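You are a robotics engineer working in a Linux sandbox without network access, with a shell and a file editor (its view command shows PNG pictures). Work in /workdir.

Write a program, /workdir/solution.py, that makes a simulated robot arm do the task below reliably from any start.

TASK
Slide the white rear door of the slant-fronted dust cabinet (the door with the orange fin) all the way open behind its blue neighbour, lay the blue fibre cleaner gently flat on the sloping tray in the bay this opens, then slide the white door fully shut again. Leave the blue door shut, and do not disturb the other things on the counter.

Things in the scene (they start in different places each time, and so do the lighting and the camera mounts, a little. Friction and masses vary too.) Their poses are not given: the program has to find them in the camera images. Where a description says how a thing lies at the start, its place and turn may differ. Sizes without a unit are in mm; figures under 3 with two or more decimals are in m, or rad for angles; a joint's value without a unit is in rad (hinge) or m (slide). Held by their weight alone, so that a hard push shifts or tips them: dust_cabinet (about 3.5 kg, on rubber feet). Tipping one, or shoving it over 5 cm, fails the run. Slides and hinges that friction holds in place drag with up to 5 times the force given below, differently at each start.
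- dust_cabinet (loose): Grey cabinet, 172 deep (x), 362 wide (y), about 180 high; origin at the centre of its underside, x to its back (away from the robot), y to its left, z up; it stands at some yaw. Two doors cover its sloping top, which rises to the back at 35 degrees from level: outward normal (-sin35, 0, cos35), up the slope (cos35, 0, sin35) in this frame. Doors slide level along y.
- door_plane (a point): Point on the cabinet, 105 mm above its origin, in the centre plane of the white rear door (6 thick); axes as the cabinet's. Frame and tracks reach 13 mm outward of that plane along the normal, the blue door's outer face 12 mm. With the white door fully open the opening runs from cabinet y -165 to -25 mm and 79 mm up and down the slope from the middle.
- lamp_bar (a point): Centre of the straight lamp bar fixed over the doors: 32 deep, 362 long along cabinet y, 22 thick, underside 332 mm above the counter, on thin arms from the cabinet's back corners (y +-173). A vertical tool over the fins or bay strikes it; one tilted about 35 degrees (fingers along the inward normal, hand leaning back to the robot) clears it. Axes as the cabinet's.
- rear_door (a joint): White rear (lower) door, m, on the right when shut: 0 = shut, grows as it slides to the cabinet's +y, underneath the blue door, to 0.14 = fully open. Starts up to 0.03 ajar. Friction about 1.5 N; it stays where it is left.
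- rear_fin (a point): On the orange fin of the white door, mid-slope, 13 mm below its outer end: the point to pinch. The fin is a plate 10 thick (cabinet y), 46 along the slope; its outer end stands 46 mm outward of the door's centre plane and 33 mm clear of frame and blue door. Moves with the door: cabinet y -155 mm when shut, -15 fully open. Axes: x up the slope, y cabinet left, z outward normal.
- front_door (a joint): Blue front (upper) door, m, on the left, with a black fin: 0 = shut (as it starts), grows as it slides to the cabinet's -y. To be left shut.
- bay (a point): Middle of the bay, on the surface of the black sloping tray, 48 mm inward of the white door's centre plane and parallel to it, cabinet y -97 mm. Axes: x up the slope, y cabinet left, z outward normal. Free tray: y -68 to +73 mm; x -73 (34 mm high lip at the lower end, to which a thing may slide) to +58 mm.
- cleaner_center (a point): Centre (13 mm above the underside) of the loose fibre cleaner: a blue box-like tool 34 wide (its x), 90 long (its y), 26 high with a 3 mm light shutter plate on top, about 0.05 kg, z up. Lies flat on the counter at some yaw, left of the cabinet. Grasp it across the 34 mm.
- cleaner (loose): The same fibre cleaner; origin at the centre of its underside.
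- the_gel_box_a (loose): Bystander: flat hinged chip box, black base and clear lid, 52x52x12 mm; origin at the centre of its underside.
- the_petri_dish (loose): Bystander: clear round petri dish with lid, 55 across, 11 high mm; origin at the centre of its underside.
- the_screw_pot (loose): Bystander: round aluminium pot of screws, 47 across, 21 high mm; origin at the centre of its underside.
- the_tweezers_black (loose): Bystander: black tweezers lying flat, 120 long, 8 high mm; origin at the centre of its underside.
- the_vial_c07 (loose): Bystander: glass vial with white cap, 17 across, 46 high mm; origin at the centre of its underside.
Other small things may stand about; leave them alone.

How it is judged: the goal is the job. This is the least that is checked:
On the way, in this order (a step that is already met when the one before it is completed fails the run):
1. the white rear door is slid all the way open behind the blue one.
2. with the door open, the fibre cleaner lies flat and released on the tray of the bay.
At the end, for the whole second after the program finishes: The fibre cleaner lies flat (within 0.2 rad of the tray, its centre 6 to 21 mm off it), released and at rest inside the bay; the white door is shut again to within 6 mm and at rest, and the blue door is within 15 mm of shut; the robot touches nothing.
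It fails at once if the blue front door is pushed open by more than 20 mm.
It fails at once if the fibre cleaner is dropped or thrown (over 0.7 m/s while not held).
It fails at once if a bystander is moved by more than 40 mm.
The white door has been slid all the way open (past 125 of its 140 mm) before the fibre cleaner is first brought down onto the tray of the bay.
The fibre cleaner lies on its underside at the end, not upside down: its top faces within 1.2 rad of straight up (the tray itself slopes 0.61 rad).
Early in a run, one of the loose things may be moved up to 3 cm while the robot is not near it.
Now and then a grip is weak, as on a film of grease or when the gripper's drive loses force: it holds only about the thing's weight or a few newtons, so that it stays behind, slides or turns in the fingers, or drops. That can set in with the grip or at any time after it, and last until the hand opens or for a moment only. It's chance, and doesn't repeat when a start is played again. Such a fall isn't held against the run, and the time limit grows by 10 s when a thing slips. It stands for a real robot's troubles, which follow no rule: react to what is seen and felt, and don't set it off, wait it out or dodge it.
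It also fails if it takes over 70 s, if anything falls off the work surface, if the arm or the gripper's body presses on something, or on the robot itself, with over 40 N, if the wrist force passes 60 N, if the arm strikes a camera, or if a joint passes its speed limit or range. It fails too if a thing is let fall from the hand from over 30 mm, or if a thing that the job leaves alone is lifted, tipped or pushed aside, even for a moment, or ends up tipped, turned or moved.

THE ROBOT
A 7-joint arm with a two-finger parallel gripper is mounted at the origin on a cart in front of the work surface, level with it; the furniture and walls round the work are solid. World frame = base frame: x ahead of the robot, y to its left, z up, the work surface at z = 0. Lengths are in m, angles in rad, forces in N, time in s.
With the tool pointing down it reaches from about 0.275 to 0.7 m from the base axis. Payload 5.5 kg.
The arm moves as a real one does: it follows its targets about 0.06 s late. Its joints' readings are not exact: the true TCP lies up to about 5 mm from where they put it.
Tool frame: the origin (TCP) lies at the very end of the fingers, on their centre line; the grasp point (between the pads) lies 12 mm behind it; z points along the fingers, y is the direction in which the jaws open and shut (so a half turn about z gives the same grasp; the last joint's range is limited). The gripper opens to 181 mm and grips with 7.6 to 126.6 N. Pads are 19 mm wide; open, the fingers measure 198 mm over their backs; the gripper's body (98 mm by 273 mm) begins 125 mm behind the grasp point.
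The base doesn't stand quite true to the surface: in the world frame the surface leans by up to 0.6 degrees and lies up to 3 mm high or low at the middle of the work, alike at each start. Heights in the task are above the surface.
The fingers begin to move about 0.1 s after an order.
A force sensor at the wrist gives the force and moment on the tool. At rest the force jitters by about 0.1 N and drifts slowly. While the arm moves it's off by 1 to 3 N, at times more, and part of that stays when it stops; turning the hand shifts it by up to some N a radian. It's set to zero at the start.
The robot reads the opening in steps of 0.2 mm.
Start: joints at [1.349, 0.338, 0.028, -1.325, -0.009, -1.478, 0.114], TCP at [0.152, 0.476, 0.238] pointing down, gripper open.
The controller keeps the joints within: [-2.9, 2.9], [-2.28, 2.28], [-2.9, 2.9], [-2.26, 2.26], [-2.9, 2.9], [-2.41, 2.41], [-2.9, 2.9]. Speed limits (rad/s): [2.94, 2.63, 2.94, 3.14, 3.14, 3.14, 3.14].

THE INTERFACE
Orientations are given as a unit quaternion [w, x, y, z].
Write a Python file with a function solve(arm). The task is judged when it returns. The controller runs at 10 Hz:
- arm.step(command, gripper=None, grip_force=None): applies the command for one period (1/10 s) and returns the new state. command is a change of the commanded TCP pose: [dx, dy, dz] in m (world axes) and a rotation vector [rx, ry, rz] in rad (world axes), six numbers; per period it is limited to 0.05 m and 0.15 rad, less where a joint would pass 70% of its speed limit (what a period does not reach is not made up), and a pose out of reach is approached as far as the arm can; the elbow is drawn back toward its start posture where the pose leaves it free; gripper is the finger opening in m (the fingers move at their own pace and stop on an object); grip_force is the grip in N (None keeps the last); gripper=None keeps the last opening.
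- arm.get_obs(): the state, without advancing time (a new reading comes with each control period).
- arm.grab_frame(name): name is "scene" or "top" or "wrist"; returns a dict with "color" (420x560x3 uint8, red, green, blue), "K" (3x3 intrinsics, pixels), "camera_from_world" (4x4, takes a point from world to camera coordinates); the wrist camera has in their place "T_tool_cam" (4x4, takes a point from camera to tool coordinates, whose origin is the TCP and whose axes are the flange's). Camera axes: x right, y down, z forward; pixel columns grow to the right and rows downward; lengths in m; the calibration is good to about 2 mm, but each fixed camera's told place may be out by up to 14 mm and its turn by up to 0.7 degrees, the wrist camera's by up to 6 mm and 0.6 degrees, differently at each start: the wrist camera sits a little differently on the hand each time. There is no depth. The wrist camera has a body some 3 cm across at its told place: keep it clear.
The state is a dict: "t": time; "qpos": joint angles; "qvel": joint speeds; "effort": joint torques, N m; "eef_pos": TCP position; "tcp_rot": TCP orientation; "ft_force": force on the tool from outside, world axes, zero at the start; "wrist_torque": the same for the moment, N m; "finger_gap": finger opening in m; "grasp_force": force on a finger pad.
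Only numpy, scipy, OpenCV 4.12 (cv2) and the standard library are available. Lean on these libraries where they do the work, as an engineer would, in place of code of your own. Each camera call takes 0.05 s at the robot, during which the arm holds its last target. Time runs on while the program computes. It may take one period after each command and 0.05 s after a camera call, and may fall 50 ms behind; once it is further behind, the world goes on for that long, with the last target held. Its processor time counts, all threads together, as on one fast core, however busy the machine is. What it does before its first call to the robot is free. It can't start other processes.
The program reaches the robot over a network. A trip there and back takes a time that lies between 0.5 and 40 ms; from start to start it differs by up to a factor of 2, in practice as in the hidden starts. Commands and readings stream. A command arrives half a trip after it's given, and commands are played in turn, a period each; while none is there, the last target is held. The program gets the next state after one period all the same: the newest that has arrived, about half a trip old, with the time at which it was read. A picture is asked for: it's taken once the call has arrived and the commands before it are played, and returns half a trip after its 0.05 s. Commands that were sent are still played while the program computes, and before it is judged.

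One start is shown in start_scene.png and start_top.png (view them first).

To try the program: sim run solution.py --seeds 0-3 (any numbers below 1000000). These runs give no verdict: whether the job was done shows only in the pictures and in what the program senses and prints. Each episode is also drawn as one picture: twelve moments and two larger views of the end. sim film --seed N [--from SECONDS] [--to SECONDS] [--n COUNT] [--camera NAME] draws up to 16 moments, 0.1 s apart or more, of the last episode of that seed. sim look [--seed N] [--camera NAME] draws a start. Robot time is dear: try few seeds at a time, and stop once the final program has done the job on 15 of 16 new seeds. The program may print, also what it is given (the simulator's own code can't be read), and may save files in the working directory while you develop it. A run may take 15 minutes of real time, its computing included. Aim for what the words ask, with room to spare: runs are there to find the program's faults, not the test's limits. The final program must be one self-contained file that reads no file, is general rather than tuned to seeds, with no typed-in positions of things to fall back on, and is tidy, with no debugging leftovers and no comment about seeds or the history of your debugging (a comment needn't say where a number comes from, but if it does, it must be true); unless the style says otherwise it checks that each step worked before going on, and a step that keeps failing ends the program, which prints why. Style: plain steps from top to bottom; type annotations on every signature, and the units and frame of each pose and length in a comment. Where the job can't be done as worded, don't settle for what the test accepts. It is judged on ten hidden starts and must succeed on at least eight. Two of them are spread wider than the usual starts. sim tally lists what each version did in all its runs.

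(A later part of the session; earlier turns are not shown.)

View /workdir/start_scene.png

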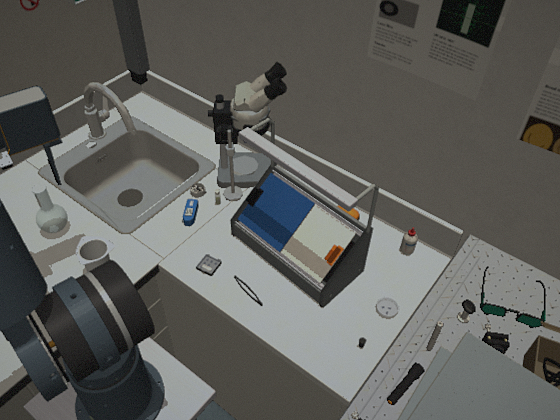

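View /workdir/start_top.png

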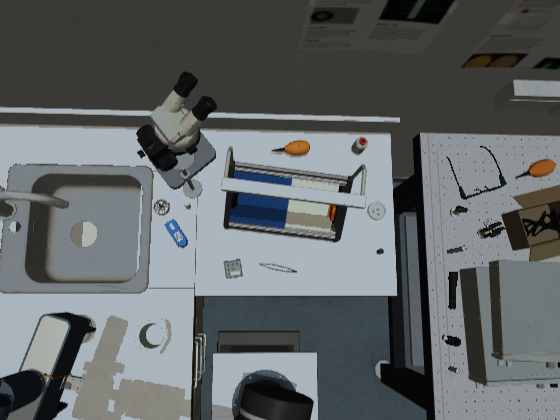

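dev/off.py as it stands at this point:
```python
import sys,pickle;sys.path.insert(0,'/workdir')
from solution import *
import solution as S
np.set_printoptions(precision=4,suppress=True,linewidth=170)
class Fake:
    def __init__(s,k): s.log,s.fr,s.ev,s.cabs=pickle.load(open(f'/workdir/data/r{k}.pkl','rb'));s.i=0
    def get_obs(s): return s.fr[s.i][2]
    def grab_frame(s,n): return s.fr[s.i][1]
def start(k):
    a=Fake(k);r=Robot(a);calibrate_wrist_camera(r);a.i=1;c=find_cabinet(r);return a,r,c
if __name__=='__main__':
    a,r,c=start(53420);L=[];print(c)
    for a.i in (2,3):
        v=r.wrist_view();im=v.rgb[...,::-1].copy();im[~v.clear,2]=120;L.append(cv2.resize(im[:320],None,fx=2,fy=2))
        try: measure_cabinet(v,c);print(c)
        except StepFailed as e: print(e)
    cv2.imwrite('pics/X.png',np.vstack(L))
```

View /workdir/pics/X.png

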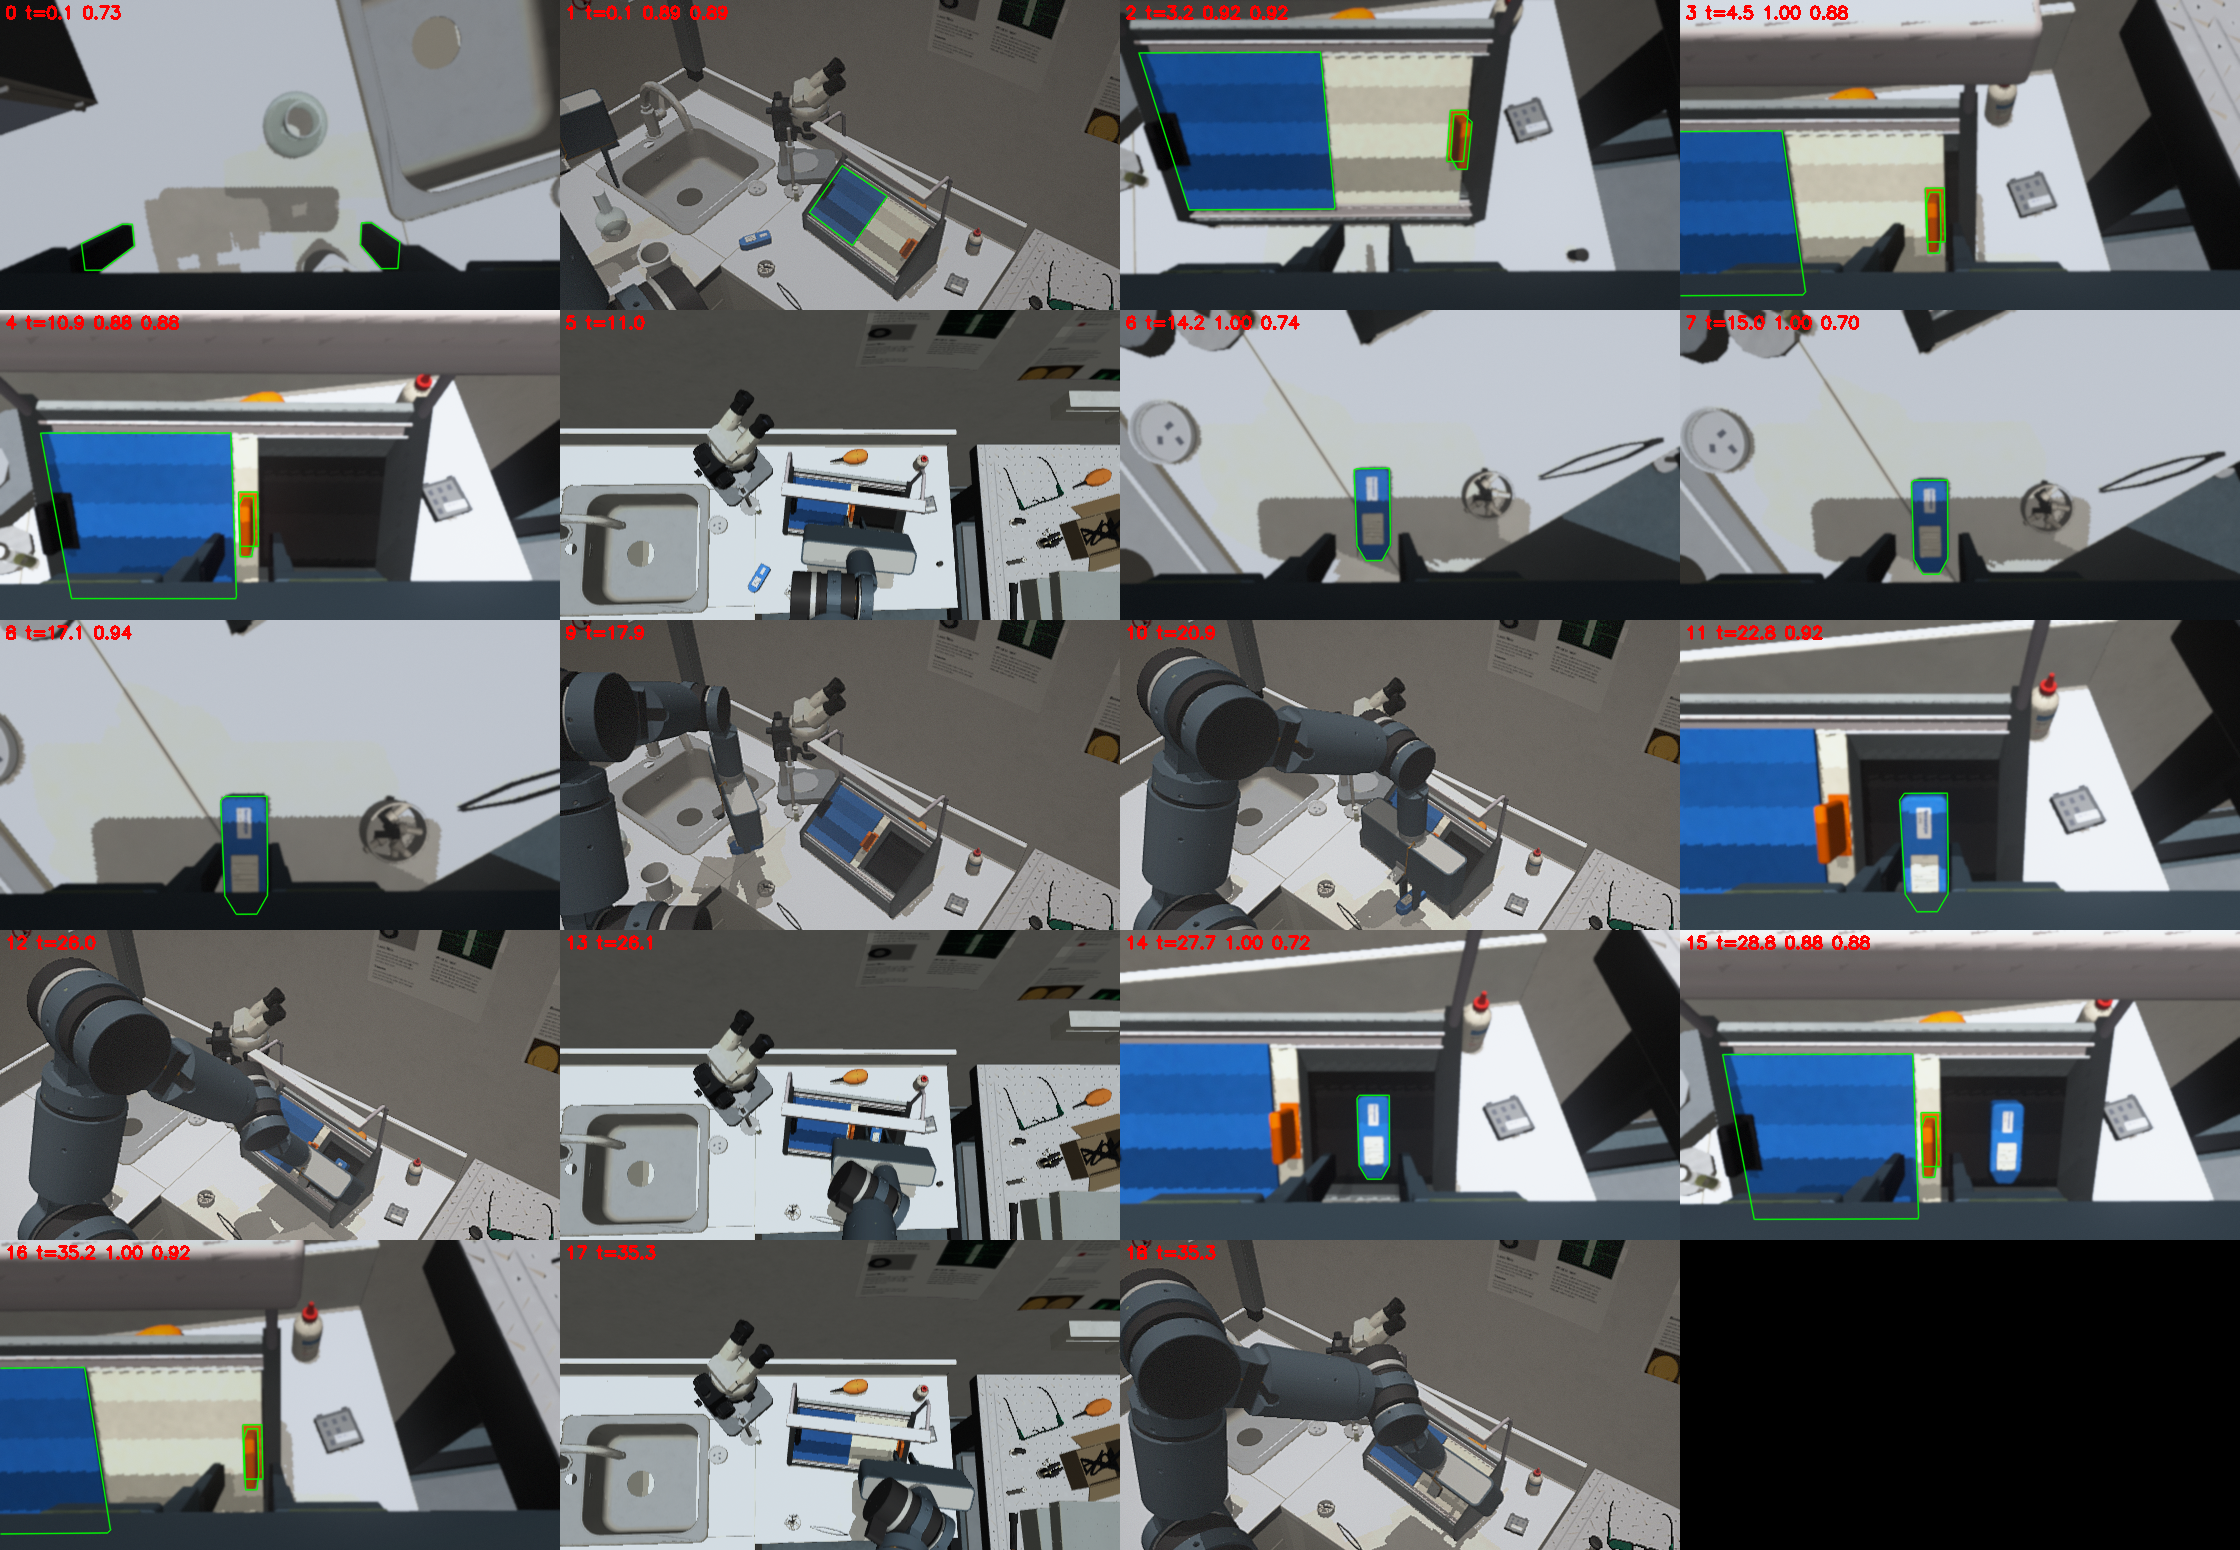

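```bash
cd /workdir; cat > dev/c3.py <<'E'
from off import *
L=[];items=[]
for k in (45605,53420):
    a,r,c=start(k)
    for a.i in (9,10,13):
        r.state=a.get_obs();v=r.fixed_view('');im=cv2.resize(v.rgb[...,::-1],None,fx=4,fy=4,interpolation=cv2.INTER_CUBIC);im=(255*(im/255)**.7).astype('u1')
        B=apply(r.tool,box((-.03,.03),(-.137,.137),(-.24,-.137)));p=((v.project(B)+.5)*4).astype(int)
        for i in range(8):
            for j in (1,2,4):
                if not i&j: cv2.line(im,tuple(p[i].tolist()),tuple(p[i|j].tolist()),(0,255,0))
        cv2.circle(im,tuple(((v.project(r.tool[None,:3,3])[0]+.5)*4).astype(int).tolist()),4,(0,0,255))
        m=p.mean(0).astype(int);L.append(im[m[1]-260:m[1]+300,m[0]-300:m[0]+300])
    a.i=2;measure_cabinet(r.wrist_view(),c,SURVEY_SPREAD);a.i=4;measure_cabinet(r.wrist_view(),c)
    for a.i in (6,7,8,14,15):
        v=r.wrist_view();sup=c.frame if a.i<10 else c.tray
        p=measure_cleaner(v,c,sup,.001)
        if p is None: print('none',k,a.i);continue
        print(k,a.i,relative(sup,p)[:3,3]);items.append((cleaner_colour(v,c),p))
cv2.imwrite('pics/X.png',np.vstack([np.hstack(L[:3]),np.hstack(L[3:])]))
def shape(x):
    rear,tap,nose,w,nw,zt,zb,w2=np.array([.0445,.029,.0445,.0163,.008,.024,.002,.0163])+x
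    return np.vstack([box((-rear,-rear),(-w,w),(zb,zt)),box((tap,tap),(-w2,w2),(zb,zt)),box((nose,nose),(-nw,nw),(zb,zt))])
def model(x): return [[apply(p@pose(x[8+4*i:11+4*i],(0,0,x[11+4*i])),shape(x[:8]))] for i,(_,p) in enumerate(items)]
x,g=fit_outlines([i[0] for i in items],model,[.001,.003,.001,.002,.003,.001,.002,.002]+[.005,.005,.001,.02]*len(items),(3,3,3));print(np.array([.0445,.029,.0445,.0163,.008,.024,.002,.0163])+x[:8],g,x[8:].reshape(-1,4))
E
python3 dev/c3.py
```

View /workdir/pics/X.png

```text
45605 6 [-0.2327  0.2417 -0.0043]
45605 7 [-0.2333  0.2416 -0.0038]
none 45605 8
45605 14 [-0.014   0.0003  0.0033]
45605 15 [-0.0132 -0.0003  0.0007]
53420 6 [-0.0797  0.3541 -0.0017]
53420 7 [-0.0798  0.3537 -0.0014]
53420 8 [-0.0796  0.3532  0.0007]
53420 14 [-0.0275 -0.      0.0031]
53420 15 [-0.0261  0.0011  0.0033]
[0.0442 0.0298 0.0441 0.0162 0.0083 0.0239 0.0009 0.0165] 0.9852941176470589 [[-0.0001 -0.     -0.0005  0.0001]
 [-0.0002 -0.0001 -0.0009  0.0001]
 [-0.0002  0.      0.0007  0.0004]
 [-0.     -0.      0.0002 -0.0025]
 [-0.0002  0.     -0.0001  0.0001]
 [-0.0002  0.     -0.0001  0.0004]
 [-0.0001  0.0001 -0.0005  0.    ]
 [-0.0002 -0.      0.0004  0.0009]
 [-0.0001 -0.      0.0004 -0.0003]]
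```

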